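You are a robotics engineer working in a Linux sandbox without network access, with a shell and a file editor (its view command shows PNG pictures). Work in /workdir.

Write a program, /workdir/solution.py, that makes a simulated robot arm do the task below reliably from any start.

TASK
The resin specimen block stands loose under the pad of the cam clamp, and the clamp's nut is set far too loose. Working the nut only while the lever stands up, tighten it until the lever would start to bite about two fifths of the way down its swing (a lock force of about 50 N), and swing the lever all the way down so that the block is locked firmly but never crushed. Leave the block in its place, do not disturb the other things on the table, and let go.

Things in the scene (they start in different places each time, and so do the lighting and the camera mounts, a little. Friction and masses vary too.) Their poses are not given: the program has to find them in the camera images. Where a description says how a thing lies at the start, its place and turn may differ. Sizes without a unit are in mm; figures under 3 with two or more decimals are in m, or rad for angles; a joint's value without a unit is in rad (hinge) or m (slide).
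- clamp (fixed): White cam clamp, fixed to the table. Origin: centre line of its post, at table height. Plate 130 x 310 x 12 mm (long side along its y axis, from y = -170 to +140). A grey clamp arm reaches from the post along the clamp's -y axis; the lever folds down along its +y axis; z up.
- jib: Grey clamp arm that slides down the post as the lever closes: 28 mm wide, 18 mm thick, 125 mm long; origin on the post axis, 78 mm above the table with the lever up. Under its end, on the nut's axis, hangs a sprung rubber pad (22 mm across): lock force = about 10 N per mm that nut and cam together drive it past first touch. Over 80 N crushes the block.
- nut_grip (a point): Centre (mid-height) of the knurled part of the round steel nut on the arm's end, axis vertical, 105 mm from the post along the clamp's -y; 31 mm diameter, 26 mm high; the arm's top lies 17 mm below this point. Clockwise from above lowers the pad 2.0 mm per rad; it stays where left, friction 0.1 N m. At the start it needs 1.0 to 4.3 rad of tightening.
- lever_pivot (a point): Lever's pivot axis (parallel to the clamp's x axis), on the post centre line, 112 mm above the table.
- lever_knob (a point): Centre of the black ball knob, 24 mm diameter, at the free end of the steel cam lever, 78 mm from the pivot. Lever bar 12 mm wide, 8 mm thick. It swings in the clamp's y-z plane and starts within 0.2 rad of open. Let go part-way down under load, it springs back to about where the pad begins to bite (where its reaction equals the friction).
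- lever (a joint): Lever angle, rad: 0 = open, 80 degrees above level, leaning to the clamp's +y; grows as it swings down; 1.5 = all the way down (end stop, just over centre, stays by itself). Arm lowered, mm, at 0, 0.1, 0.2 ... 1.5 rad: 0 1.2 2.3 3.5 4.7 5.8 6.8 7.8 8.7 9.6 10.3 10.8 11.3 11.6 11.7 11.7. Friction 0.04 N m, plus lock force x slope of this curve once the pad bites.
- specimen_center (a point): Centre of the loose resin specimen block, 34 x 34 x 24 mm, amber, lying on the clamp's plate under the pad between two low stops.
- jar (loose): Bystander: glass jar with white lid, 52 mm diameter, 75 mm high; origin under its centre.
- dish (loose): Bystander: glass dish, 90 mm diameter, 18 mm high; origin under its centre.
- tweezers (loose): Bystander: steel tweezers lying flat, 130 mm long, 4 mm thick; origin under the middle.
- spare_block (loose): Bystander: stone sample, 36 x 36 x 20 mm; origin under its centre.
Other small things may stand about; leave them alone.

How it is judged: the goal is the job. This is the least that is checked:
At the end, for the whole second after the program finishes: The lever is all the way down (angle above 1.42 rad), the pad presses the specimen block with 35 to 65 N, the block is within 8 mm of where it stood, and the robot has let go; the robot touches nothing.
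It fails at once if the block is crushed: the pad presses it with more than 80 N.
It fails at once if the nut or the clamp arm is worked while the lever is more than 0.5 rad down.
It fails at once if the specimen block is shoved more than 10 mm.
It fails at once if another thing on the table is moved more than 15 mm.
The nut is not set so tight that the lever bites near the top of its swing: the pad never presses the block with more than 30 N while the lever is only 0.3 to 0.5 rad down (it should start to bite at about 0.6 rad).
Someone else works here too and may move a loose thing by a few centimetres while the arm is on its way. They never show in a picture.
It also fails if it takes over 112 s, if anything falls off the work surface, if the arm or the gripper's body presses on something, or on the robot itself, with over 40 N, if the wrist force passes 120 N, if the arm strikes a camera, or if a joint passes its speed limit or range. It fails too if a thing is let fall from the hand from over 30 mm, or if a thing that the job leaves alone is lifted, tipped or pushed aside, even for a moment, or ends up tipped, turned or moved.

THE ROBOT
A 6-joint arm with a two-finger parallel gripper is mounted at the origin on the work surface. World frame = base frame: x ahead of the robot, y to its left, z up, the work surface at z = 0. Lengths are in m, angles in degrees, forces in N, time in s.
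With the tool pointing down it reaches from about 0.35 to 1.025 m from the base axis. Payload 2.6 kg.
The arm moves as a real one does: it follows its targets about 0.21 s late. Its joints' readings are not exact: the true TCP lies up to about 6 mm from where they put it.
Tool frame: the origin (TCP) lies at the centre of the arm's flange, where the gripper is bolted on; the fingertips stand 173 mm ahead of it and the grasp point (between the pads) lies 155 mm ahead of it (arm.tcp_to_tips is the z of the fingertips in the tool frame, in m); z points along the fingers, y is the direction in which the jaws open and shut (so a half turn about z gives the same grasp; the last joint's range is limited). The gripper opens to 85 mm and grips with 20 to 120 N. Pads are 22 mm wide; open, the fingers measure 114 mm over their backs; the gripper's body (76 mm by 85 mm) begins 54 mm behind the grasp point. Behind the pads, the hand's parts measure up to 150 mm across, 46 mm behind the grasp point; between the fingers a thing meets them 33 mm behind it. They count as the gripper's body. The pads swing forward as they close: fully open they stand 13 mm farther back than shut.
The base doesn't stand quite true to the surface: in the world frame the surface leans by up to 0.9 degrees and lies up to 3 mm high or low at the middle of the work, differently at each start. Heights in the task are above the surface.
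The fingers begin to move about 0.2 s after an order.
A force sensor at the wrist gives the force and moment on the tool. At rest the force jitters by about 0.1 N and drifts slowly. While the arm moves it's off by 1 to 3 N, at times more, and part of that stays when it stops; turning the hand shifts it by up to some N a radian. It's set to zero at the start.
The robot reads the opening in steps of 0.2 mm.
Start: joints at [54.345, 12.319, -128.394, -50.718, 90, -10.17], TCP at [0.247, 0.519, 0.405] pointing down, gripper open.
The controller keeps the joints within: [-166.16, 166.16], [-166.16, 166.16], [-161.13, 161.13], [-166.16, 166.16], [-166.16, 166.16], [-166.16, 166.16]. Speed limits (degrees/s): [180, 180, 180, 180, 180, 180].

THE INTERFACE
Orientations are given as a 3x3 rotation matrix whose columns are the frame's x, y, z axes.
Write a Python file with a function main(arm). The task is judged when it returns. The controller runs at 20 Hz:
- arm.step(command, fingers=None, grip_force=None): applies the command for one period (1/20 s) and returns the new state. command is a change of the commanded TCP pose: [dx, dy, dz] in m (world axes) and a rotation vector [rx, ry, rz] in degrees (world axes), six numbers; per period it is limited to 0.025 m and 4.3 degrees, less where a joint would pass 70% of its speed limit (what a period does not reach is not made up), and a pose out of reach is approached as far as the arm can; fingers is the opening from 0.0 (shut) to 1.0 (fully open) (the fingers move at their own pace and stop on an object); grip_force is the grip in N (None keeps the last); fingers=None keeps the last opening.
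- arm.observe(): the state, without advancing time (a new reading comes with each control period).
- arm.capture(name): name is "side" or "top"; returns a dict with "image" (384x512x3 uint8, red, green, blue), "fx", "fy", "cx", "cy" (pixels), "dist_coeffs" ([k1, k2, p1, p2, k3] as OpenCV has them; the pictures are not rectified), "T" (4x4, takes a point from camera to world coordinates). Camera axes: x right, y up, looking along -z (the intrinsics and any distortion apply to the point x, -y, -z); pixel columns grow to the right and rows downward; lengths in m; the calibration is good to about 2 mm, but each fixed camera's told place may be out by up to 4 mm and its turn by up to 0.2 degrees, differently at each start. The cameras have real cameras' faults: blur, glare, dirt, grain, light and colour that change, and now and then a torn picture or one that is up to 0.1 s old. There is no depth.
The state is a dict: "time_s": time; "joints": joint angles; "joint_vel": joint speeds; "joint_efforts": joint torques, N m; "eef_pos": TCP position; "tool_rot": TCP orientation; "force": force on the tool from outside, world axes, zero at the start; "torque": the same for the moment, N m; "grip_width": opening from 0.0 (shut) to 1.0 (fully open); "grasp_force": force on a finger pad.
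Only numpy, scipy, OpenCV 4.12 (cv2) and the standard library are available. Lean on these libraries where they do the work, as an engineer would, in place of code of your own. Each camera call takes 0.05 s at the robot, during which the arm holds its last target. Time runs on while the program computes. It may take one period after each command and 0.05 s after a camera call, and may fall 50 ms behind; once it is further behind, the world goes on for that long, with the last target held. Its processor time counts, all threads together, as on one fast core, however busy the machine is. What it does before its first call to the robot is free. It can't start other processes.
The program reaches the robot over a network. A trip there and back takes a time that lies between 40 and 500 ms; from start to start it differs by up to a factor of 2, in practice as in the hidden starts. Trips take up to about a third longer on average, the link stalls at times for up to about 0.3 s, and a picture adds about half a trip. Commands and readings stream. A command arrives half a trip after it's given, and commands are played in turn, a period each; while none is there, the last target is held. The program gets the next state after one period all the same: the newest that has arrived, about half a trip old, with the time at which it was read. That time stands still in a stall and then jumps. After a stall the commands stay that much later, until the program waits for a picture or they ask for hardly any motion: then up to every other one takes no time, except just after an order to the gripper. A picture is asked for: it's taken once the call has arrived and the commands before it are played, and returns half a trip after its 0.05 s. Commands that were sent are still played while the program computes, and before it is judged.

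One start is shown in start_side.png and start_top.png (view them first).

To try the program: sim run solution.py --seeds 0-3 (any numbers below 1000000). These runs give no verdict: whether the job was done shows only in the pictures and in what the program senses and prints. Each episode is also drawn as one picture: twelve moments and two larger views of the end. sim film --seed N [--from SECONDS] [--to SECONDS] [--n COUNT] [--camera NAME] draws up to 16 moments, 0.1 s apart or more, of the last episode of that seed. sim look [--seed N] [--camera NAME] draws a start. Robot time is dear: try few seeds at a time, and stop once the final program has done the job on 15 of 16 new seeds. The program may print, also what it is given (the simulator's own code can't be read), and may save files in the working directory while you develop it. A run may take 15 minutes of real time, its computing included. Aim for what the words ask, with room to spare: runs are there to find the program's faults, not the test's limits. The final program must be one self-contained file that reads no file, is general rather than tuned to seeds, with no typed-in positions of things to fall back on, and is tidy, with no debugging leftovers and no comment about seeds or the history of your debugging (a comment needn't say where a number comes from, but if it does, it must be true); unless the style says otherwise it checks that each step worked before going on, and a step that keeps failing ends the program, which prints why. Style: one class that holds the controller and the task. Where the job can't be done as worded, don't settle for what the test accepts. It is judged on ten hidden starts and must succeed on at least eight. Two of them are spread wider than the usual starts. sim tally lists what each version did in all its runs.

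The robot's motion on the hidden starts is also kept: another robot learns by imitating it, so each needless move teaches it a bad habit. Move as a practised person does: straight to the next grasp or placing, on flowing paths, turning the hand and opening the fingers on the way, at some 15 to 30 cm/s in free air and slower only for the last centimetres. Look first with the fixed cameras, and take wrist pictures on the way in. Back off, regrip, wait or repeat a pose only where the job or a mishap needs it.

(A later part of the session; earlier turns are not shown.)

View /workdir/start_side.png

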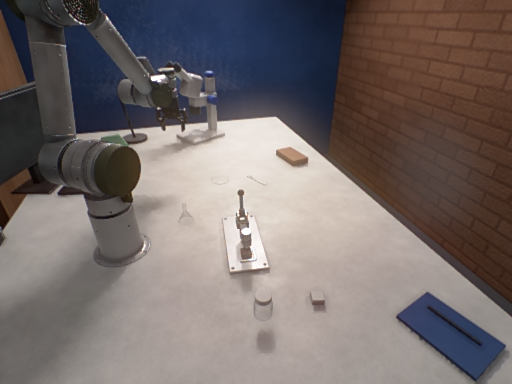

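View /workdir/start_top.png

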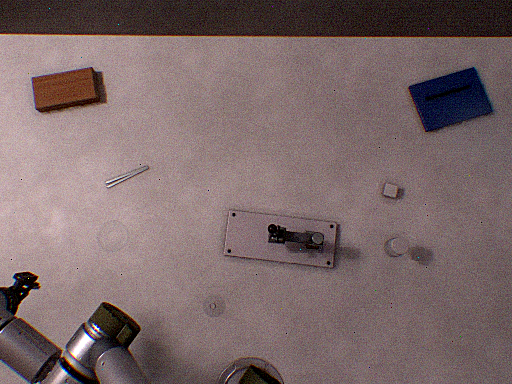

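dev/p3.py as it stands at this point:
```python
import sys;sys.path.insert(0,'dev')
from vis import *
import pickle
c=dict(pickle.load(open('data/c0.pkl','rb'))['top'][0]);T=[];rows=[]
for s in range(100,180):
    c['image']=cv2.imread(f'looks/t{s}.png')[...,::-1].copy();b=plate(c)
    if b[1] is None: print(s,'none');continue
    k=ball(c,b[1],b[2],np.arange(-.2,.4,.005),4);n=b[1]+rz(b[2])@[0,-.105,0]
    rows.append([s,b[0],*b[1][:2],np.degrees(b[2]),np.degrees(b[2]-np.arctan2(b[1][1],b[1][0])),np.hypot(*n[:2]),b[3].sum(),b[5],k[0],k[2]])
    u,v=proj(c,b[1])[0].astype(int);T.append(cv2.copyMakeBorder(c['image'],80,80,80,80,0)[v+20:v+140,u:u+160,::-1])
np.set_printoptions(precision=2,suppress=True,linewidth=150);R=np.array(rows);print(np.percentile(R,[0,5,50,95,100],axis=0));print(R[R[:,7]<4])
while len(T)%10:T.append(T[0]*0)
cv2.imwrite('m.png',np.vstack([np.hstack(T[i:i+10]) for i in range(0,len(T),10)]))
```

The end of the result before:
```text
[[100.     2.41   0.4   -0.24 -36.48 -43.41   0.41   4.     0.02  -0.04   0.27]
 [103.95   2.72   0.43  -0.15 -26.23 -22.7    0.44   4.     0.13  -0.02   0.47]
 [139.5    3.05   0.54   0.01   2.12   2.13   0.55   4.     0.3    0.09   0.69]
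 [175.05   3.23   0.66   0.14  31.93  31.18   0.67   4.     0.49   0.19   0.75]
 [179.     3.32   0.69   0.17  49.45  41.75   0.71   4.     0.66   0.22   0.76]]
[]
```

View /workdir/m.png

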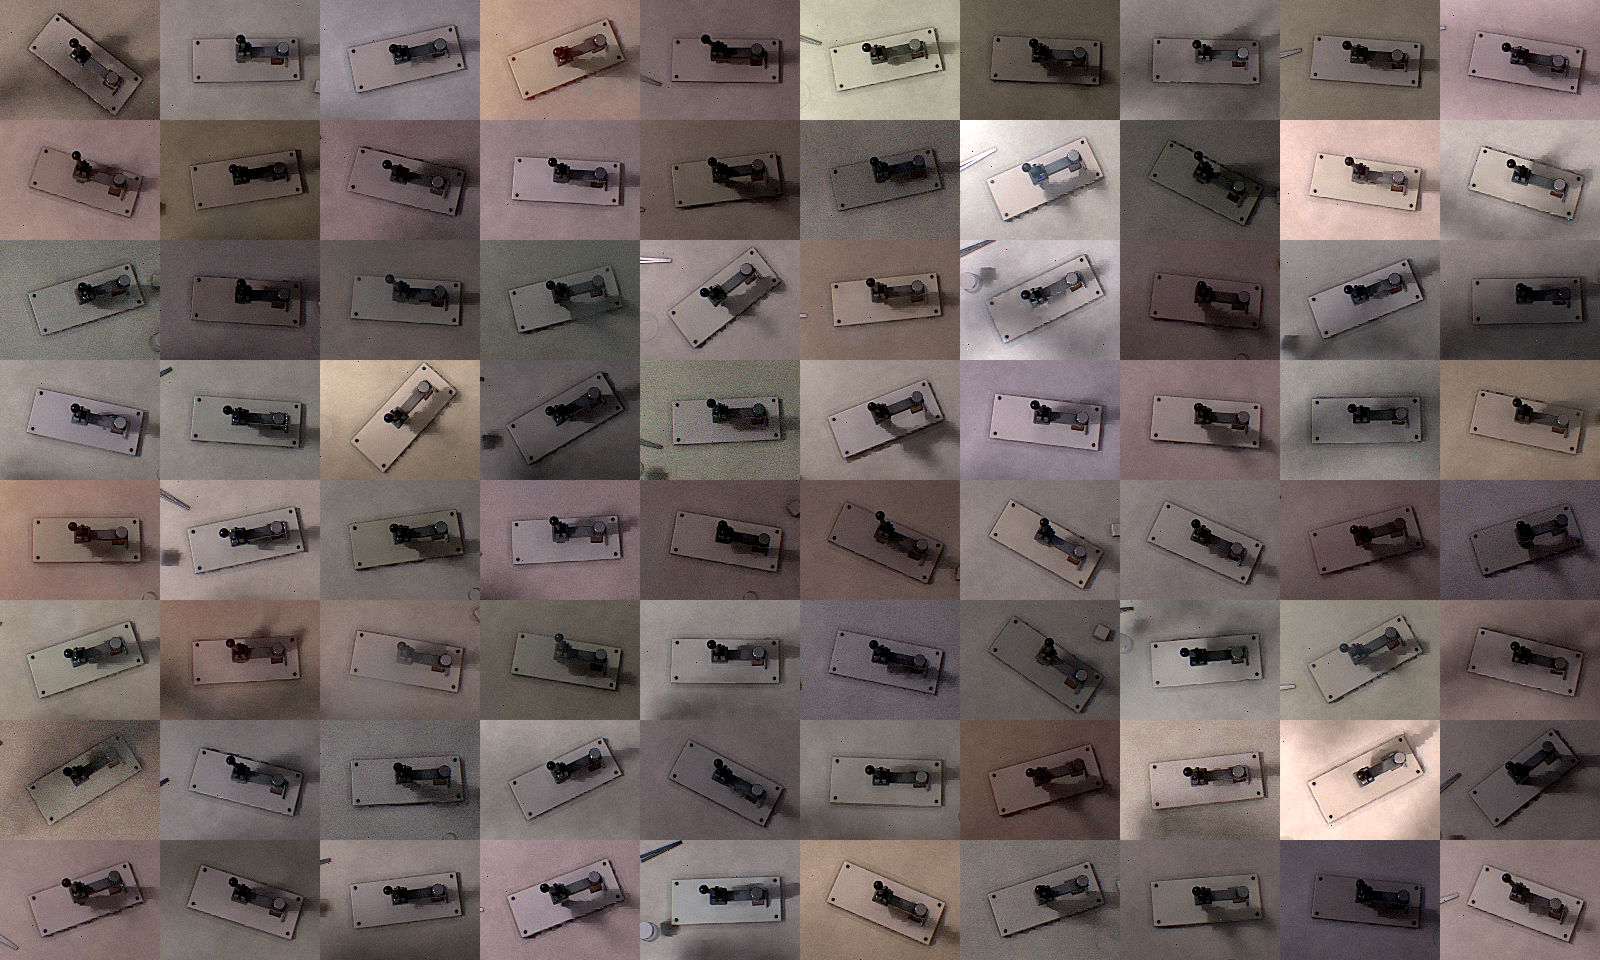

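```bash
cd /workdir; cat >> dev/p3.py <<'E'
r=np.hypot(R[:,2],R[:,3]);o=np.argsort(r);print(np.c_[R[:,0],r,R[:,2:7],R[:,10]][o][:14]);print(np.c_[R[:,0],r,R[:,2:7],R[:,10]][np.argsort(-abs(R[:,5]))][:12]);print(R[np.argsort(R[:,10])[:5]][:,[0,10]])
E
python3 dev/p3.py | tail -32; cat > dev/occ3.py <<'E'
import sys;sys.path.insert(0,'dev')
exec(open('dev/occ2.py').read().split('for al,k')[0])
def O_(Y,al,be): return (Y*Ro.from_euler('x',-al,degrees=True)*Ro.from_euler('y',-be,degrees=True)*Ro.from_euler('z',-90,degrees=True)*Ro.from_euler('x',180,degrees=True)).as_matrix()
for al0,bm in((37,17),):
  for r,az in[(.40,0),(.42,-15),(.42,15),(.46,0),(.55,0),(.7,-15),(.7,15)]:
    print(r,az)
    for rel in(-55,-45,-30,0,20,35,45,55):
        Y=Ro.from_euler('z',rel+az,degrees=True);O=rz(np.radians(az))@[r,0,0]
        al=al0;be=-.6*(rel+5);R=O_(Y,al,be);t=O+Y.apply(knob(1.1))-.16*R[:,2]
        C=np.array([cl(t,R,O+Y.apply(knob(a)),cam)[0] for a in(.4,.7,1.0)]);j6=ik(t,R)[0][5]
        def j3(al,be,As=(0,.6,1.1,1.5)):
            R=O_(Y,al,be);return np.array([ik(O+Y.apply(knob(a))-.16*R[:,2],R)[0][2] for a in As]).min()
        R=O_(Y,0,0)
        b=np.clip(be,-bm,bm)
        print('   rel %3d vis %3.0f j6 %3.0f  j3 lean %4.0f vert %4.0f side %4.0f al20 %4.0f nut %4.0f'%(rel,C.min(),j6,j3(al,b),j3(0,0),j3(0,b),j3(20,b),ik(O+Y.apply([0,-.105,.272]),R)[0][2]))
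E
python3 dev/occ3.py
```

```text
[]
[[150.     0.41   0.4    0.1   19.84   6.36   0.44   0.71]
 [167.     0.41   0.4    0.11   7.39  -8.24   0.41   0.73]
 [132.     0.43   0.41   0.13  49.45  31.14   0.49   0.69]
 [165.     0.43   0.43   0.    -0.85  -1.44   0.44   0.75]
 [130.     0.44   0.44   0.01 -11.05 -11.89   0.43   0.7 ]
 [177.     0.44   0.43  -0.09   5.71  17.26   0.48   0.58]
 [168.     0.45   0.44  -0.1   28.41  41.75   0.53   0.47]
 [109.     0.45   0.45   0.07  -8.09 -16.4    0.43   0.74]
 [159.     0.46   0.45  -0.03 -12.47  -8.56   0.45   0.62]
 [126.     0.46   0.43   0.16  27.62   7.13   0.48   0.71]
 [157.     0.46   0.45   0.11   6.13  -8.09   0.46   0.76]
 [141.     0.47   0.45   0.13  13.34  -3.35   0.47   0.76]
 [131.     0.47   0.47   0.05  -2.77  -9.33   0.46   0.73]
 [172.     0.47   0.47   0.05   8.35   1.95   0.49   0.66]]
[[100.     0.5    0.5    0.06 -36.48 -43.41   0.44   0.76]
 [168.     0.45   0.44  -0.1   28.41  41.75   0.53   0.47]
 [120.     0.6    0.57  -0.19  18.35  37.02   0.67   0.64]
 [176.     0.56   0.54  -0.16  19.49  35.67   0.63   0.6 ]
 [149.     0.6    0.59  -0.14  18.86  31.89   0.66   0.53]
 [132.     0.43   0.41   0.13  49.45  31.14   0.49   0.69]
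 [103.     0.48   0.47  -0.07  22.64  30.65   0.54   0.47]
 [169.     0.61   0.59   0.12  40.17  29.2    0.66   0.57]
 [179.     0.63   0.62   0.1  -19.54 -28.59   0.59   0.74]
 [163.     0.62   0.62   0.02  27.66  26.25   0.67   0.68]
 [133.     0.48   0.48   0.05  31.88  25.4    0.53   0.66]
 [147.     0.52   0.52   0.01 -22.88 -23.48   0.49   0.7 ]]
[[152.     0.27]
 [116.     0.41]
 [153.     0.42]
 [158.     0.44]
 [103.     0.47]]
0.4 0
   rel -55 vis  23 j6 154  j3 lean -137 vert -156 side -163 al20 -150 nut -180
   rel -45 vis  21 j6 145  j3 lean -143 vert -156 side -165 al20 -154 nut -173
   rel -30 vis  17 j6 133  j3 lean -150 vert -156 side -166 al20 -158 nut -168
   rel   0 vis  14 j6 110  j3 lean -152 vert -160 side -158 al20 -154 nut -159
   rel  20 vis  16 j6  96  j3 lean -153 vert -164 side -153 al20 -154 nut -153
   rel  35 vis  17 j6  86  j3 lean -161 vert -168 side -155 al20 -160 nut -150
   rel  45 vis  18 j6  79  j3 lean -168 vert -170 side -158 al20 -165 nut -148
   rel  55 vis -11 j6  73  j3 lean -171 vert -172 side -162 al20 -171 nut -147
0.42 -15
   rel -55 vis  22 j6 154  j3 lean -135 vert -153 side -160 al20 -147 nut -172
   rel -45 vis  18 j6 145  j3 lean -140 vert -153 side -162 al20 -151 nut -169
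   rel -30 vis  14 j6 132  j3 lean -147 vert -153 side -163 al20 -155 nut -164
   rel   0 vis  11 j6 109  j3 lean -149 vert -156 side -154 al20 -151 nut -155
   rel  20 vis  13 j6  95  j3 lean -150 vert -161 side -150 al20 -151 nut -150
   rel  35 vis  14 j6  85  j3 lean -159 vert -164 side -152 al20 -157 nut -147
   rel  45 vis  15 j6  78  j3 lean -165 vert -166 side -155 al20 -162 nut -145
   rel  55 vis  16 j6  71  j3 lean -168 vert -168 side -159 al20 -167 nut -143
0.42 15
   rel -55 vis  25 j6 154  j3 lean -135 vert -153 side -160 al20 -147 nut -172
   rel -45 vis  24 j6 145  j3 lean -140 vert -153 side -162 al20 -151 nut -169
   rel -30 vis  20 j6 132  j3 lean -147 vert -153 side -163 al20 -155 nut -164
   rel   0 vis  17 j6 109  j3 lean -149 vert -156 side -154 al20 -151 nut -155
   rel  20 vis  19 j6  95  j3 lean -150 vert -161 side -150 al20 -151 nut -150
   rel  35 vis  19 j6  85  j3 lean -159 vert -164 side -152 al20 -157 nut -147
   rel  45 vis  19 j6  78  j3 lean -165 vert -166 side -155 al20 -162 nut -145
   rel  55 vis -17 j6  71  j3 lean -168 vert -168 side -159 al20 -167 nut -143
0.46 0
   rel -55 vis  24 j6 153  j3 lean -129 vert -147 side -154 al20 -142 nut -164
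   rel -45 vis  22 j6 144  j3 lean -135 vert -147 side -155 al20 -145 nut -162
   rel -30 vis  17 j6 131  j3 lean -142 vert -148 side -156 al20 -149 nut -158
   rel   0 vis  14 j6 108  j3 lean -144 vert -150 side -148 al20 -146 nut -149
   rel  20 vis  16 j6  94  j3 lean -145 vert -154 side -144 al20 -145 nut -144
   rel  35 vis  16 j6  83  j3 lean -153 vert -158 side -146 al20 -151 nut -141
   rel  45 vis  17 j6  76  j3 lean -159 vert -159 side -149 al20 -156 nut -139
   rel  55 vis  17 j6  69  j3 lean -161 vert -161 side -153 al20 -161 nut -137
0.55 0
   rel -55 vis  26 j6 151  j3 lean -115 vert -133 side -140 al20 -128 nut -150
   rel -45 vis  23 j6 142  j3 lean -121 vert -134 side -141 al20 -132 nut -148
   rel -30 vis  19 j6 129  j3 lean -129 vert -134 side -142 al20 -136 nut -144
   rel   0 vis  15 j6 105  j3 lean -131 vert -136 side -134 al20 -132 nut -135
   rel  20 vis  16 j6  91  j3 lean -132 vert -140 side -130 al20 -132 nut -130
   rel  35 vis  15 j6  80  j3 lean -140 vert -143 side -132 al20 -138 nut -126
   rel  45 vis  15 j6  73  j3 lean -146 vert -145 side -136 al20 -143 nut -124
   rel  55 vis  15 j6  65  j3 lean -149 vert -147 side -139 al20 -147 nut -123
0.7 -15
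   rel -55 vis  16 j6 149  j3 lean  -89 vert -109 side -116 al20 -103 nut -126
   rel -45 vis  24 j6 140  j3 lean  -96 vert -109 side -117 al20 -107 nut -124
   rel -30 vis  18 j6 127  j3 lean -104 vert -110 side -118 al20 -112 nut -120
   rel   0 vis  15 j6 103  j3 lean -107 vert -112 side -110 al20 -108 nut -111
   rel  20 vis  12 j6  88  j3 lean -109 vert -116 side -105 al20 -108 nut -105
   rel  35 vis  10 j6  77  j3 lean -118 vert -120 side -108 al20 -115 nut -101
   rel  45 vis   9 j6  69  j3 lean -123 vert -121 side -111 al20 -120 nut  -98
   rel  55 vis   9 j6  60  j3 lean -127 vert -123 side -115 al20 -124 nut  -96
0.7 15
   rel -55 vis  30 j6 149  j3 lean  -89 vert -109 side -116 al20 -103 nut -126
   rel -45 vis  28 j6 140  j3 lean  -96 vert -109 side -117 al20 -107 nut -124
   rel -30 vis  25 j6 127  j3 lean -104 vert -110 side -118 al20 -112 nut -120
   rel   0 vis  19 j6 103  j3 lean -107 vert -112 side -110 al20 -108 nut -111
   rel  20 vis  17 j6  88  j3 lean -109 vert -116 side -105 al20 -108 nut -105
   rel  35 vis  15 j6  77  j3 lean -118 vert -120 side -108 al20 -115 nut -101
   rel  45 vis  14 j6  69  j3 lean -123 vert -121 side -111 al20 -120 nut  -98
   rel  55 vis  14 j6  60  j3 lean -127 vert -123 side -115 al20 -124 nut  -96
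```

```bash
cd /workdir; cat > solution.py <<'E'
"""Set the nut of a cam clamp for a 50 N lock force and swing the lever shut.

The nut first gets a turn that is safe from any start. The lever is then tried: let go
part-way down, it springs back to where the pad bites, and the top camera reads that
angle. The cam curve turns the angle into a lock force. If that is off, the lever is
raised and the nut corrected. Then the lever is swung down to its end stop.

A hand pose is [x, y, z, spin, tilt, lean]: the point between the pads in the clamp's
frame (m), then the turn about the hand's axis, its tilt towards the clamp's +y and its
lean towards the clamp's -x (degrees).
"""
import itertools

import cv2
import numpy as np
from scipy.ndimage import map_coordinates
from scipy.signal import convolve, windows
from scipy.spatial.transform import Rotation

# The clamp, in its own frame (m, rad).
SCREWS = np.array([[x, y, 0.013] for y in (-0.155, 0.125) for x in (-0.052, 0.052)])
ARM_TOP = 0.087
NUT = np.array([0.0, -0.105, 0.104])
NUT_WIDTH = 0.031
PIVOT = np.array([0.0, 0.0, 0.112])
LEVER_LENGTH = 0.078
LEVER_ELEVATION = np.radians(80.0)
KNOB_WIDTH = 0.024
LEVER_STOP = 1.5
CAM = np.polynomial.Polynomial.fit(      # lever angle -> arm lowered, mm
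    np.linspace(0.0, LEVER_STOP, 16),
    [0, 1.2, 2.3, 3.5, 4.7, 5.8, 6.8, 7.8, 8.7, 9.6, 10.3, 10.8, 11.3, 11.6, 11.7, 11.7], 4)
PAD_STIFFNESS = 10.0                     # N per mm
NUT_LEAD = 2.0                           # mm per rad
LEVER_FRICTION = 40.0                    # N mm
MOST_TIGHTENING = 4.3

# The plan.
LOCK_FORCE = 50.0
LOCK_TOLERANCE = 6.0
FIRST_TURN = 2.1                         # keeps the pad under 65 N at TRIAL_ANGLE
TRIAL_ANGLE = 1.1
RAISED_ANGLE = 0.08
STOP_FORCE = 7.0                         # push on the knob that shows the end stop, N

# The robot.
PERIOD = 0.05
START_TCP = np.array([0.247, 0.519, 0.405])
GRIP_POINT = np.array([0.0, 0.0, 0.160])
FULL_OPENING = 0.085
APPROACH_OPENING = 0.064
FORCE_LIMIT = 80.0
TRANSIT_SPEED, HOP_SPEED, SWING_SPEED, FINE_SPEED = 0.28, 0.18, 0.09, 0.06
TURN_SPEED = 70.0
KNOB_SPIN = -90.0                        # jaws along the lever's pivot axis
KNOB_TILT = 38.0                         # lets the knob spring back clear of the palm
MOST_GRIP_LEAN = 15.0                    # keeps the fingertips off the lever's bar
CRUISE_HEIGHT = 0.255


class CamClampTask:
    """Perception, motion control and the steps of the job."""

    def __init__(self, arm):
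        self.arm = arm
        self.state = arm.observe()
        # The commanded pose; the readings at the start differ from it by the joints' play.
        heading = np.arctan2(self.state["tool_rot"][1][0], self.state["tool_rot"][0][0])
        self.tcp = START_TCP
        self.rotation = Rotation.from_euler("ZX", [heading, np.pi])
        self.pose = None
        self.opening = FULL_OPENING
        self.grip_force = 20.0
        self.seen_origin = None          # the clamp's origin as the camera has it
        self.origin = None               # the same as the arm feels it
        self.frame = None                # the clamp's turn
        self.view_lean = 0.0
        self.lever = 0.0
        self.tightened = 0.0
        self.held_width = None           # width of the part that is being gripped
        self.yielding = np.zeros(3)      # clamp axes along which the hand gives way to it
        self.held_poses = []
        self.idle_force = np.zeros(3)

    # ------------------------------------------------------------------ geometry

    @staticmethod
    def knob_at(angle):
        elevation = LEVER_ELEVATION - np.asarray(angle, float)
        return PIVOT + LEVER_LENGTH * np.stack(
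            [np.zeros_like(elevation), np.cos(elevation), np.sin(elevation)], axis=-1)

    def knob_pose(self, angle):
        lean = np.clip(self.view_lean, -MOST_GRIP_LEAN, MOST_GRIP_LEAN)
        return np.r_[self.knob_at(angle), KNOB_SPIN, KNOB_TILT, lean]

    @staticmethod
    def hand_rotation(pose):
        spin, tilt, lean = pose[3:]
        return (Rotation.from_euler("XYZ", [-tilt, -lean, spin], degrees=True)
                * Rotation.from_euler("X", np.pi))

    def backed_off(self, pose, distance):
        """The pose drawn back along the hand's axis."""
        return pose - np.r_[self.hand_rotation(pose).apply([0, 0, distance]), 0, 0, 0]

    def measured_point(self):
        return self.state["eef_pos"] + np.asarray(self.state["tool_rot"]) @ GRIP_POINT

    # ---------------------------------------------------------------- perception

    @staticmethod
    def optics(shot):
        matrix = np.array([[shot["fx"], 0, shot["cx"]], [0, shot["fy"], shot["cy"]], [0, 0, 1]])
        return matrix, np.asarray(shot["dist_coeffs"], float)

    def project(self, shot, points):
        local = (points - shot["T"][:3, 3]) @ shot["T"][:3, :3] * [1, -1, -1]
        return cv2.projectPoints(local, np.zeros(3), np.zeros(3), *self.optics(shot))[0][:, 0]

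    def back_project(self, shot, pixels, height):
        flat = cv2.undistortPoints(pixels[:, None], *self.optics(shot))[:, 0]
        rays = np.c_[flat[:, 0], -flat[:, 1], -np.ones(len(flat))] @ shot["T"][:3, :3].T
        eye = shot["T"][:3, 3]
        return eye + rays * (height - eye[2]) / rays[:, 2:]

    @staticmethod
    def grey(shot, blur):
        image = cv2.cvtColor(shot["image"], cv2.COLOR_RGB2GRAY).astype(np.float32)
        return cv2.GaussianBlur(image, (0, 0), blur)

    @staticmethod
    def sample(grey, pixels):
        return map_coordinates(grey, [pixels[..., 1], pixels[..., 0]], order=1)

    @staticmethod
    def dark_dots(grey):
        """Centres and contrasts of the clearest screw-sized dark dots."""
        ring = cv2.erode(grey, cv2.circle(np.zeros((9, 9), np.uint8), (4, 4), 4, 1))
        contrast = (ring - grey) / (ring + 15)
        peaks = (contrast == cv2.dilate(contrast, np.ones((5, 5)))) & (contrast > 0.08)
        spots = np.argwhere(peaks[4:-4, 4:-4]) + 4
        dots = []
        for v, u in spots[np.argsort(-contrast[tuple(spots.T)])[:20]]:
            m = cv2.moments(np.clip(ring[v, u] - grey[v - 2:v + 3, u - 2:u + 3], 0, None))
            dots.append([u - 2 + m["m10"] / m["m00"], v - 2 + m["m01"] / m["m00"], contrast[v, u]])
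        return np.reshape(dots, (-1, 3))

    def find_plate(self, shot):
        """The clamp's origin and turn from the plate's corner screws, or None."""
        grey = self.grey(shot, 1.0)
        dots = self.dark_dots(grey)
        if len(dots) < 3:
            return None
        points = self.back_project(shot, dots[:, :2].copy(), SCREWS[0, 2])
        along = np.outer(np.linspace(0.03, 0.085, 8), [0, 1, 0])
        strips = ([0, 0, ARM_TOP] - along, [0, 0.03, SCREWS[0, 2]] + along)
        best, best_score = None, 0.0
        for a, b in itertools.permutations(points, 2):
            if abs(np.linalg.norm(b - a) - (SCREWS[2, 1] - SCREWS[0, 1])) > 0.007:
                continue
            frame = Rotation.from_euler("z", np.arctan2(a[0] - b[0], b[1] - a[1]))
            for side in (0, 1):
                origin = (a + b) / 2 - frame.apply(SCREWS[side::2].mean(axis=0))
                gaps = np.linalg.norm((frame.apply(SCREWS) + origin)[:, None] - points, axis=2)
                found = gaps.min(axis=1) < 0.006
                if found.sum() < 3:
                    continue
                matches = gaps.argmin(axis=1)[found]
                # The screws fit both ways round; the grey arm marks the -y end.
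                arm, bare = (np.median(self.sample(grey, self.project(shot, frame.apply(s) + origin)))
                             for s in strips)
                score = dots[matches, 2].sum() + 1 - arm / (bare + 1)
                if arm < bare and score > best_score:
                    best, best_score = (SCREWS[found], points[matches]), score
        if best is None:
            return None
        model, seen = best
        frame = Rotation.align_vectors(np.r_[[[0, 0, 1]], seen - seen.mean(axis=0)],
                                       np.r_[[[0, 0, 1]], model - model.mean(axis=0)])[0]
        return seen.mean(axis=0) - frame.apply(model.mean(axis=0)), frame

    def find_lever(self, shot, low, high):
        """The lever's angle from the dark disc of its knob, or None if that is not in sight."""
        angles = np.arange(low, high, 0.005)
        centres = self.seen_origin + self.frame.apply(self.knob_at(angles))
        radius = KNOB_WIDTH / 2 * shot["fx"] / np.linalg.norm(centres[0] - shot["T"][:3, 3])
        sideways = np.outer(np.linspace(-0.005, 0.005, 11), self.frame.apply([1, 0, 0]))
        pixels = self.project(shot, (centres[:, None] + sideways).reshape(-1, 3))
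        around = np.linspace(0, 2 * np.pi, 24, endpoint=False)
        spokes = np.c_[np.cos(around), np.sin(around)]
        grey = self.grey(shot, 0.6)
        inside, outside = (self.sample(grey, pixels[:, None] + r * spokes)
                           for r in (radius - 1.2, radius + 1.2))
        edge = (outside - inside) / (outside + inside + 10)
        best = edge.mean(axis=1).argmax()
        if edge[best].mean() < 0.13 or np.percentile(edge[best], 30) < 0.07:
            return None
        return angles[best // len(sideways)]

    def read_lever(self, low, high):
        """The lever's angle once two pictures in a row agree on it, or None."""
        last = None
        for _ in range(4):
            angle = self.find_lever(self.arm.capture("top"), low, high)
            if angle is not None and last is not None and abs(angle - last) < 0.04:
                return (angle + last) / 2
            last = angle
        return None

    def locate_clamp(self):
        """Find the clamp and its lever in two pictures that agree."""
        last = None
        for _ in range(8):
            shot = self.arm.capture("top")
            plate = self.find_plate(shot)
            if plate is None:
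                continue
            self.seen_origin, self.frame = plate
            angle = self.find_lever(shot, -0.1, 0.35)
            if angle is None:
                continue
            marks = self.seen_origin + self.frame.apply(np.r_[SCREWS, [self.knob_at(angle)]])
            if last is not None and np.abs(marks - last).max() < 0.003:
                break
            last = marks
        else:
            raise RuntimeError("the clamp and its lever were not found in the top camera")
        self.origin = self.seen_origin.copy()
        self.lever = max(angle, 0.0)
        # A hand that slants square to the line from the base leaves the knob in view.
        bearing = np.arctan2(*self.frame.inv().apply(self.origin)[1::-1])
        self.view_lean = 0.6 * (np.degrees(bearing) - 5.0)
        point = self.tcp + self.rotation.apply(GRIP_POINT)
        x_axis = (self.frame.inv() * self.rotation).apply([1, 0, 0])
        spin = np.degrees(np.arctan2(x_axis[1], x_axis[0]))
        self.pose = np.r_[self.frame.inv().apply(point - self.origin), spin, 0, 0]

    # ---------------------------------------------------------------- controller

    def width(self):
        return self.state["grip_width"] * FULL_OPENING

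    def holding(self):
        return (self.held_width is not None and self.state["grasp_force"] > 8
                and abs(self.width() - self.held_width) < 0.0045)

    def step(self, pose):
        """Command a pose for one period, giving way to the fixed part in the jaws."""
        if self.held_width is not None and self.state["grasp_force"] > 3:
            error = self.frame.inv().apply(self.measured_point() - self.origin) - pose[:3]
            self.origin += self.frame.apply(0.2 * self.yielding * error)
        rotation = self.frame * self.hand_rotation(pose)
        tcp = self.origin + self.frame.apply(pose[:3]) - rotation.apply(GRIP_POINT)
        command = np.r_[tcp - self.tcp, (rotation * self.rotation.inv()).as_rotvec(degrees=True)]
        self.state = self.arm.step(command, self.opening / FULL_OPENING, self.grip_force)
        self.tcp, self.rotation, self.pose = tcp, rotation, np.array(pose)
        if self.holding():
            self.held_poses.append((self.measured_point(), np.asarray(self.state["tool_rot"])))
        if np.linalg.norm(self.state["force"]) > FORCE_LIMIT:
            raise RuntimeError("the hand ran into something")

    def wait(self, seconds, until=lambda: False):
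        for _ in range(round(seconds / PERIOD)):
            if until():
                return True
            self.step(self.pose)
        return until()

    def move(self, legs, blend=0.45):
        """Run through (pose, speed) legs in one motion, rounding corners and ends."""
        poses = np.array([self.pose] + [pose for pose, _ in legs])
        changes = np.diff(poses, axis=0)
        durations = np.maximum(np.linalg.norm(changes[:, :3], axis=1) / [v for _, v in legs],
                               np.linalg.norm(changes[:, 3:], axis=1) / TURN_SPEED)
        times = np.r_[0, np.cumsum(durations + 1e-6)]
        clock = np.arange(PERIOD - blend, times[-1] + blend, PERIOD)
        path = np.column_stack([np.interp(clock, times, column) for column in poses.T])
        window = windows.hann(round(blend / PERIOD) + 2)[1:-1, None]
        for pose in convolve(path, window / window.sum(), mode="valid"):
            self.step(pose)

    def grip(self, width, force, yielding):
        """Close the fingers on a part of the clamp; True once they hold it."""
        self.held_width, self.yielding, self.held_poses = width, np.array(yielding), []
        self.opening, self.grip_force = 0.0, force
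        for _ in range(round(3.0 / PERIOD)):
            if self.width() > APPROACH_OPENING - 0.008:
                self.idle_force = np.array(self.state["force"])
            self.step(self.pose)
            if self.holding():
                return True
        self.release()
        return False

    def release(self, opening=APPROACH_OPENING):
        self.opening = opening
        self.yielding = np.zeros(3)
        if not self.wait(3.0, until=lambda: self.width() > NUT_WIDTH + 0.01):
            raise RuntimeError("the fingers did not open")
        self.held_width = None

    # ------------------------------------------------------------------- the nut

    def nut_pose(self, turn):
        """Pose on the nut from which the turn keeps the last joint within its range."""
        grip_height = 0.008 - CAM(self.lever) / 1000      # fingertips stay above the arm
        return np.r_[NUT + [0, 0, grip_height], KNOB_SPIN + np.degrees(max(turn, 0.0)), 0, 0]

    def transit_to_nut(self, turn):
        """From the start, on an arc about the base, over the lever and down on the nut."""
        target = self.nut_pose(turn)
        ends = self.origin + self.frame.apply([self.pose[:3], target[:3]])
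        radii, bearings = np.hypot(ends[:, 0], ends[:, 1]), np.arctan2(ends[:, 1], ends[:, 0])
        legs = []
        for share in np.linspace(0.125, 1.0, 8):
            radius, bearing = (np.interp(share, [0, 1], pair) for pair in (radii, bearings))
            point = [radius * np.cos(bearing), radius * np.sin(bearing), CRUISE_HEIGHT]
            angles = self.pose[3:] + share * (target[3:] - self.pose[3:])
            legs.append((np.r_[self.frame.inv().apply(point - self.origin), angles], TRANSIT_SPEED))
        self.opening = APPROACH_OPENING
        self.move(legs + [(self.backed_off(target, 0.02), HOP_SPEED), (target, FINE_SPEED)], 0.65)

    def pass_pose(self):
        """Between nut and raised lever, with the open jaws in line with the knob."""
        knob = self.knob_pose(0.0)
        return np.r_[0, 0.7 * NUT[1], knob[2] + 0.01, KNOB_SPIN, 0.4 * knob[4:]]

    def return_to_nut(self, turn):
        target = self.nut_pose(turn)
        self.move([(self.pass_pose(), HOP_SPEED), (self.backed_off(target, 0.02), HOP_SPEED),
                   (target, FINE_SPEED)])

    def turn_nut(self, turn):
        """Tighten by turn (rad; negative loosens), and learn where the nut's axis is."""
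        if not any(self.grip(NUT_WIDTH, 40.0, [1, 1, 0]) for _ in range(2)):
            raise RuntimeError("the fingers did not get hold of the nut")
        self.move([(self.pose - [0, 0, 0, np.degrees(turn), 0, 0], FINE_SPEED)])
        self.release()
        points = np.array([point for point, _ in self.held_poses])
        jaws = np.array([rotation[:, 1] for _, rotation in self.held_poses])
        headings = np.unwrap(np.arctan2(jaws[:, 1], jaws[:, 0]))
        turned = headings[0] - headings[-1]
        self.tightened += turned
        if abs(turned - turn) > 0.25:
            raise RuntimeError(f"the nut turned {turned:.2f} rad, not {turn:.2f} rad")
        # The nut's axis lies midway between the jaws at every moment of the turn.
        offsets = np.sum((points - self.origin - self.frame.apply(NUT))[:, :2] * jaws[:, :2], axis=1)
        shift = np.r_[np.linalg.lstsq(jaws[:, :2], offsets, rcond=0.25)[0], 0]
        self.origin += shift
        self.pose[:3] -= self.frame.inv().apply(shift)

    # ----------------------------------------------------------------- the lever

    def go_to_raised_knob(self):
        target = self.knob_pose(self.lever)
        self.move([(self.backed_off(self.pose, 0.03), HOP_SPEED), (self.pass_pose(), HOP_SPEED),
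                   (target + [0, -0.015, 0.01, 0, 0, 0], HOP_SPEED), (target, FINE_SPEED)])

    def grip_knob(self):
        for _ in range(3):
            if np.abs(self.knob_pose(self.lever) - self.pose).max() > 1e-3:
                self.opening = APPROACH_OPENING
                self.move([(self.knob_pose(self.lever), SWING_SPEED)])
            if self.grip(KNOB_WIDTH, 20.0, [1, 0, 0]):
                return
            self.look_at_lever()
        raise RuntimeError("the fingers did not get hold of the lever's knob")

    def arc(self, start, end, speed):
        return [(self.knob_pose(angle), speed) for angle in np.linspace(start, end, 16)[1:]]

    def let_go_of_knob(self, opening=APPROACH_OPENING):
        """Open the fingers, and work out the lever's angle from how far they carried it."""
        self.release(opening)
        carried = self.frame.inv().apply(self.held_poses[-1][0] - self.held_poses[0][0])
        _, y, z = self.knob_at(self.lever) + carried - PIVOT
        self.lever = LEVER_ELEVATION - np.arctan2(z, y)

    def look_at_lever(self):
        """Read the free lever's angle, drawing the hand back only if it hides the knob."""
        view = np.r_[self.pose[:5], self.view_lean]
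        for pose in (view, self.backed_off(view, 0.04), self.backed_off(view, 0.04) + [0, 0, 0.04, 0, -15, 0]):
            if np.abs(pose - self.pose).max() > 1e-3:
                self.move([(pose, HOP_SPEED)])
            angle = self.read_lever(-0.1, 1.55)
            if angle is not None:
                self.lever = max(angle, 0.0)
                return
        raise RuntimeError("the lever's knob cannot be seen")

    def try_lever(self):
        """Swing the lever part-way and let it spring back.

        Returns the lock force that this setting gives, and whether the pad clearly bit;
        if it did not, the force is the middle of what is still possible.
        """
        for _ in range(2):
            self.grip_knob()
            self.move(self.arc(self.lever, TRIAL_ANGLE, SWING_SPEED))
            self.let_go_of_knob(FULL_OPENING)
            reached = self.lever
            self.look_at_lever()
            if reached > TRIAL_ANGLE - 0.15:
                break
        else:
            raise RuntimeError("the knob keeps slipping out of the fingers")
        # At rest, the pad's reaction on the lever equals the lever's friction.
        rest = min(self.lever, TRIAL_ANGLE)
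        force = LEVER_FRICTION / CAM.deriv()(rest) + PAD_STIFFNESS * (CAM(LEVER_STOP) - CAM(rest))
        if self.lever < reached - 0.08:
            return force, True
        least = LOCK_FORCE - PAD_STIFFNESS * NUT_LEAD * (MOST_TIGHTENING - self.tightened)
        if least > force + 15:
            raise RuntimeError("the pad does not bite although the nut is fully tightened")
        return (force + min(least, force)) / 2, False

    def raise_lever(self):
        for _ in range(2):
            self.grip_knob()
            self.move(self.arc(self.lever, RAISED_ANGLE, SWING_SPEED))
            self.let_go_of_knob()
            if self.lever < RAISED_ANGLE + 0.12:
                return
            self.look_at_lever()
        raise RuntimeError("the lever does not come up")

    def on_end_stop(self):
        return self.holding() and self.state["force"][2] - self.idle_force[2] > STOP_FORCE

    def close_lever(self):
        """Swing the lever against its end stop, let go, and see that it stays there."""
        for _ in range(2):
            self.grip_knob()
            angle = LEVER_STOP + 0.05
            self.move(self.arc(self.lever, LEVER_STOP - 0.1, SWING_SPEED)
                      + self.arc(LEVER_STOP - 0.1, angle, FINE_SPEED / 2))
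            seated = self.wait(0.8, until=self.on_end_stop)
            while not seated and self.holding() and angle < LEVER_STOP + 0.2:
                angle += 0.004
                self.step(self.knob_pose(angle))
                seated = self.on_end_stop()
            self.let_go_of_knob()
            self.move([(self.backed_off(np.r_[self.pose[:5], self.view_lean], 0.06), HOP_SPEED)])
            self.look_at_lever()
            if seated and self.lever > TRIAL_ANGLE:
                return
        raise RuntimeError("the lever does not stay on its end stop")

    # ------------------------------------------------------------------- the job

    def set_nut(self):
        """Work the nut until the lever gives the lock force; returns the force expected."""
        self.transit_to_nut(FIRST_TURN)
        self.turn_nut(FIRST_TURN)
        self.go_to_raised_knob()
        for _ in range(3):
            force, bit = self.try_lever()
            print(f"Nut at {self.tightened:.2f} rad: lever rests at {self.lever:.2f} rad, "
                  f"lock force about {force:.0f} N.")
            if bit and abs(force - LOCK_FORCE) < LOCK_TOLERANCE:
                return force
            turn = (LOCK_FORCE - force) / (PAD_STIFFNESS * NUT_LEAD)
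            before = self.tightened
            self.raise_lever()
            self.return_to_nut(turn)
            self.turn_nut(turn)
            self.go_to_raised_knob()
            if bit:
                return force + PAD_STIFFNESS * NUT_LEAD * (self.tightened - before)
        raise RuntimeError("the pad never bit")

    def run(self):
        try:
            self.locate_clamp()
            force = self.set_nut()
            self.close_lever()
            print(f"Lever locked; lock force about {force:.0f} N.")
        except RuntimeError as reason:
            print(f"Stopped: {reason}.")
            self.give_up()

    def give_up(self):
        """Let go and lift the hand clear."""
        for rise in [0.0] * 10 + [0.004] * 20:
            self.arm.step([0, 0, rise if self.pose is not None else 0.0, 0, 0, 0], fingers=1.0)


def main(arm):
    CamClampTask(arm).run()
E
cat > dev/harness.py <<'E'

import pickle
class Dev(CamClampTask):
    def __init__(s,arm):
        s.log=[];s.pics=[];s.tag='start';s.notes=[]
        class A:
            def __getattr__(_,n): return getattr(arm,n)
            def capture(_,n):
                c=arm.capture(n);s.pics.append((s.tag,n,c));return c
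        super().__init__(A())
    def step(s,pose):
        try: super().step(pose)
        finally: s.log.append((s.tag,s.tcp,s.rotation.as_matrix(),s.opening,s.state))
def _wrap(n):
    f=getattr(CamClampTask,n)
    def g(s,*a):
        s.tag=n[:7];t=s.state['time_s'];i=len(s.log);r=f(s,*a)
        print('  %-18s %5.1f-%5.1f lever %.3f off %s F %.0f'%(n,t,s.state['time_s'],s.lever,np.round(s.frame.inv().apply(s.origin-s.seen_origin)*1e3,1)[:2],max([np.linalg.norm(l[4]['force']) for l in s.log[i:]]+[0])),r if r else '');return r
    setattr(Dev,n,g)
for _n in 'locate_clamp turn_nut try_lever raise_lever close_lever let_go_of_knob'.split(): _wrap(_n)
for _n in 'transit_to_nut return_to_nut go_to_raised_knob'.split():
    def _t(n):
        def g(s,*a): s.tag=n[:7];return getattr(CamClampTask,n)(s,*a)
        setattr(Dev,n,g)
    _t(_n)
def main(arm):
    d=Dev(arm)
    try: JOB(d)
    finally:
        d.tag='end';d.arm.capture('side')
        n='r_%d_%d'%tuple(np.round(d.seen_origin[:2]*1e3));print(n,'lean %.0f'%d.view_lean)
        pickle.dump(dict(log=d.log,pics=d.pics,o=d.seen_origin,yaw=d.frame.as_rotvec()[2]),open('/workdir/data/%s.pkl'%n,'wb'))
E
cat > dev/job_cal.py <<'E'
def JOB(d):
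    global TRIAL_ANGLE
    d.locate_clamp();d.transit_to_nut(2.1);d.turn_nut(2.1);d.go_to_raised_knob()
    f,_=d.try_lever()
    for goal,angles in((62,(1.15,.85)),(37,(1.15,)),(50,(1.1,))):
        t=(goal-f)/20;t=min(t,2.2);d.raise_lever();d.return_to_nut(t);b=d.tightened;d.turn_nut(t);d.go_to_raised_knob()
        print('PREDICT',f+20*(d.tightened-b))
        for a in angles:
            TRIAL_ANGLE=a;f,_=d.try_lever()
    d.close_lever()
E
cat solution.py dev/harness.py dev/job_cal.py > dev/cal.py; sim run dev/cal.py --seeds 2-3
```

```text
seed 2: ran (73.16 s)
  peaks (forces smoothed over 0.04 s; joint_speed as a share of its limit): {'wrist_N': 49.94, 'joint_speed': 0.44}
  printed:
      locate_clamp         0.0-  0.0 lever 0.100 off [0. 0.] F 0 
      turn_nut             5.2-  8.6 lever 0.100 off [ 0.2 -4.7] F 21 
      let_go_of_knob      12.4- 12.9 lever 1.078 off [ 0.6 -4.7] F 16 
      try_lever           10.3- 12.9 lever 1.075 off [ 0.6 -4.7] F 16 (np.float64(11.294001083688027), False)
      let_go_of_knob      16.1- 16.7 lever 0.091 off [ 1.3 -4.7] F 43 
      raise_lever         12.9- 16.7 lever 0.091 off [ 1.3 -4.7] F 43 
      turn_nut            19.8- 23.4 lever 0.091 off [ 0.3 -5.3] F 13 
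    PREDICT 55.12346517545848
      let_go_of_knob      27.2- 27.8 lever 1.106 off [ 0.6 -5.3] F 25 
      try_lever           25.1- 27.8 lever 0.560 off [ 0.6 -5.3] F 25 (np.float64(56.529336231721786), True)
      let_go_of_knob      31.0- 31.5 lever 0.804 off [ 0.8 -5.3] F 16 
      try_lever           27.8- 31.5 lever 0.555 off [ 0.8 -5.3] F 16 (np.float64(57.046693459605045), True)
      let_go_of_knob      34.6- 35.2 lever 0.084 off [ 0.9 -5.3] F 25 
      raise_lever         31.5- 35.2 lever 0.084 off [ 0.9 -5.3] F 26 
      turn_nut            36.9- 39.4 lever 0.084 off [ 0.3 -5.3] F 11 
    PREDICT 37.175360767423534
      let_go_of_knob      43.7- 44.3 lever 1.110 off [ 0.6 -5.3] F 23 
      try_lever           41.6- 44.3 lever 1.125 off [ 0.6 -5.3] F 23 (np.float64(15.474564175692034), False)
      let_go_of_knob      47.5- 48.1 lever 0.103 off [ 1.5 -5.3] F 46 
      raise_lever         44.3- 48.1 lever 0.103 off [ 1.5 -5.3] F 52 
      turn_nut            50.8- 53.9 lever 0.103 off [ 0.4 -5.4] F 13 
    PREDICT 49.78730859829085
      let_go_of_knob      64.8- 65.3 lever 1.080 off [ 0.9 -5.4] F 22 
      try_lever           55.6- 65.3 lever 0.490 off [ 0.9 -5.4] F 35 (np.float64(63.91900396115477), True)
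      let_go_of_knob      69.4- 70.0 lever 1.511 off [ 0.9 -5.4] F 53 
      close_lever         65.3- 70.8 lever 1.190 off [ 0.9 -5.4] F 53 
    r_416_-111 lean -5
seed 3: ran (62.28 s)
  peaks (forces smoothed over 0.04 s; joint_speed as a share of its limit): {'wrist_N': 19.23, 'joint_speed': 0.43}
  printed:
      locate_clamp         0.0-  0.0 lever 0.020 off [0. 0.] F 0 
      turn_nut             5.2-  8.7 lever 0.020 off [ 0.6 -0.9] F 10 
      let_go_of_knob      12.6- 13.1 lever 1.089 off [ 0.2 -0.9] F 10 
      try_lever           10.4- 13.1 lever 0.610 off [ 0.2 -0.9] F 25 (np.float64(51.453825240017665), True)
      let_go_of_knob      16.4- 17.0 lever 0.085 off [ 0.1 -0.9] F 13 
      raise_lever         13.1- 17.0 lever 0.085 off [ 0.1 -0.9] F 13 
      turn_nut            18.8- 20.9 lever 0.085 off [ 0.3 -0.9] F 5 
    PREDICT 61.71407074789866
      let_go_of_knob      24.7- 25.4 lever 1.127 off [ 0.3 -0.9] F 15 
      try_lever           22.6- 25.4 lever 0.560 off [ 0.3 -0.9] F 23 (np.float64(56.529336231721786), True)
      let_go_of_knob      28.5- 29.1 lever 0.783 off [ 0.2 -0.9] F 15 
      try_lever           25.4- 29.1 lever 0.560 off [ 0.2 -0.9] F 15 (np.float64(56.529336231721786), True)
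      let_go_of_knob      32.3- 32.9 lever 0.086 off [ 0.1 -0.9] F 12 
      raise_lever         29.1- 32.9 lever 0.086 off [ 0.1 -0.9] F 13 
      turn_nut            34.6- 37.1 lever 0.086 off [ 0.3 -1.1] F 6 
    PREDICT 37.2912092839479
      let_go_of_knob      41.4- 42.0 lever 1.125 off [ 0.3 -1.1] F 15 
      try_lever           39.3- 42.0 lever 0.765 off [ 0.3 -1.1] F 18 (np.float64(37.05139979970531), True)
      let_go_of_knob      45.3- 45.8 lever 0.085 off [ 0.2 -1.1] F 14 
      raise_lever         42.0- 45.8 lever 0.085 off [ 0.2 -1.1] F 14 
      turn_nut            47.7- 49.9 lever 0.085 off [ 0.4 -1.1] F 11 
    PREDICT 49.744723150935016
      let_go_of_knob      53.7- 54.3 lever 1.077 off [ 0.2 -1.1] F 15 
      try_lever           51.7- 54.3 lever 0.630 off [ 0.2 -1.1] F 19 (np.float64(49.47659065330073), True)
      let_go_of_knob      58.4- 59.0 lever 1.503 off [ 1.1 -1.1] F 19 
      close_lever         54.3- 59.8 lever 1.545 off [ 1.1 -1.1] F 19 
    r_545_-87 lean 2
seed 2 drawn, picture: /workdir/pics/film_16_2.png
seed 3 drawn, picture: /workdir/pics/film_16_3.png
2 run
```

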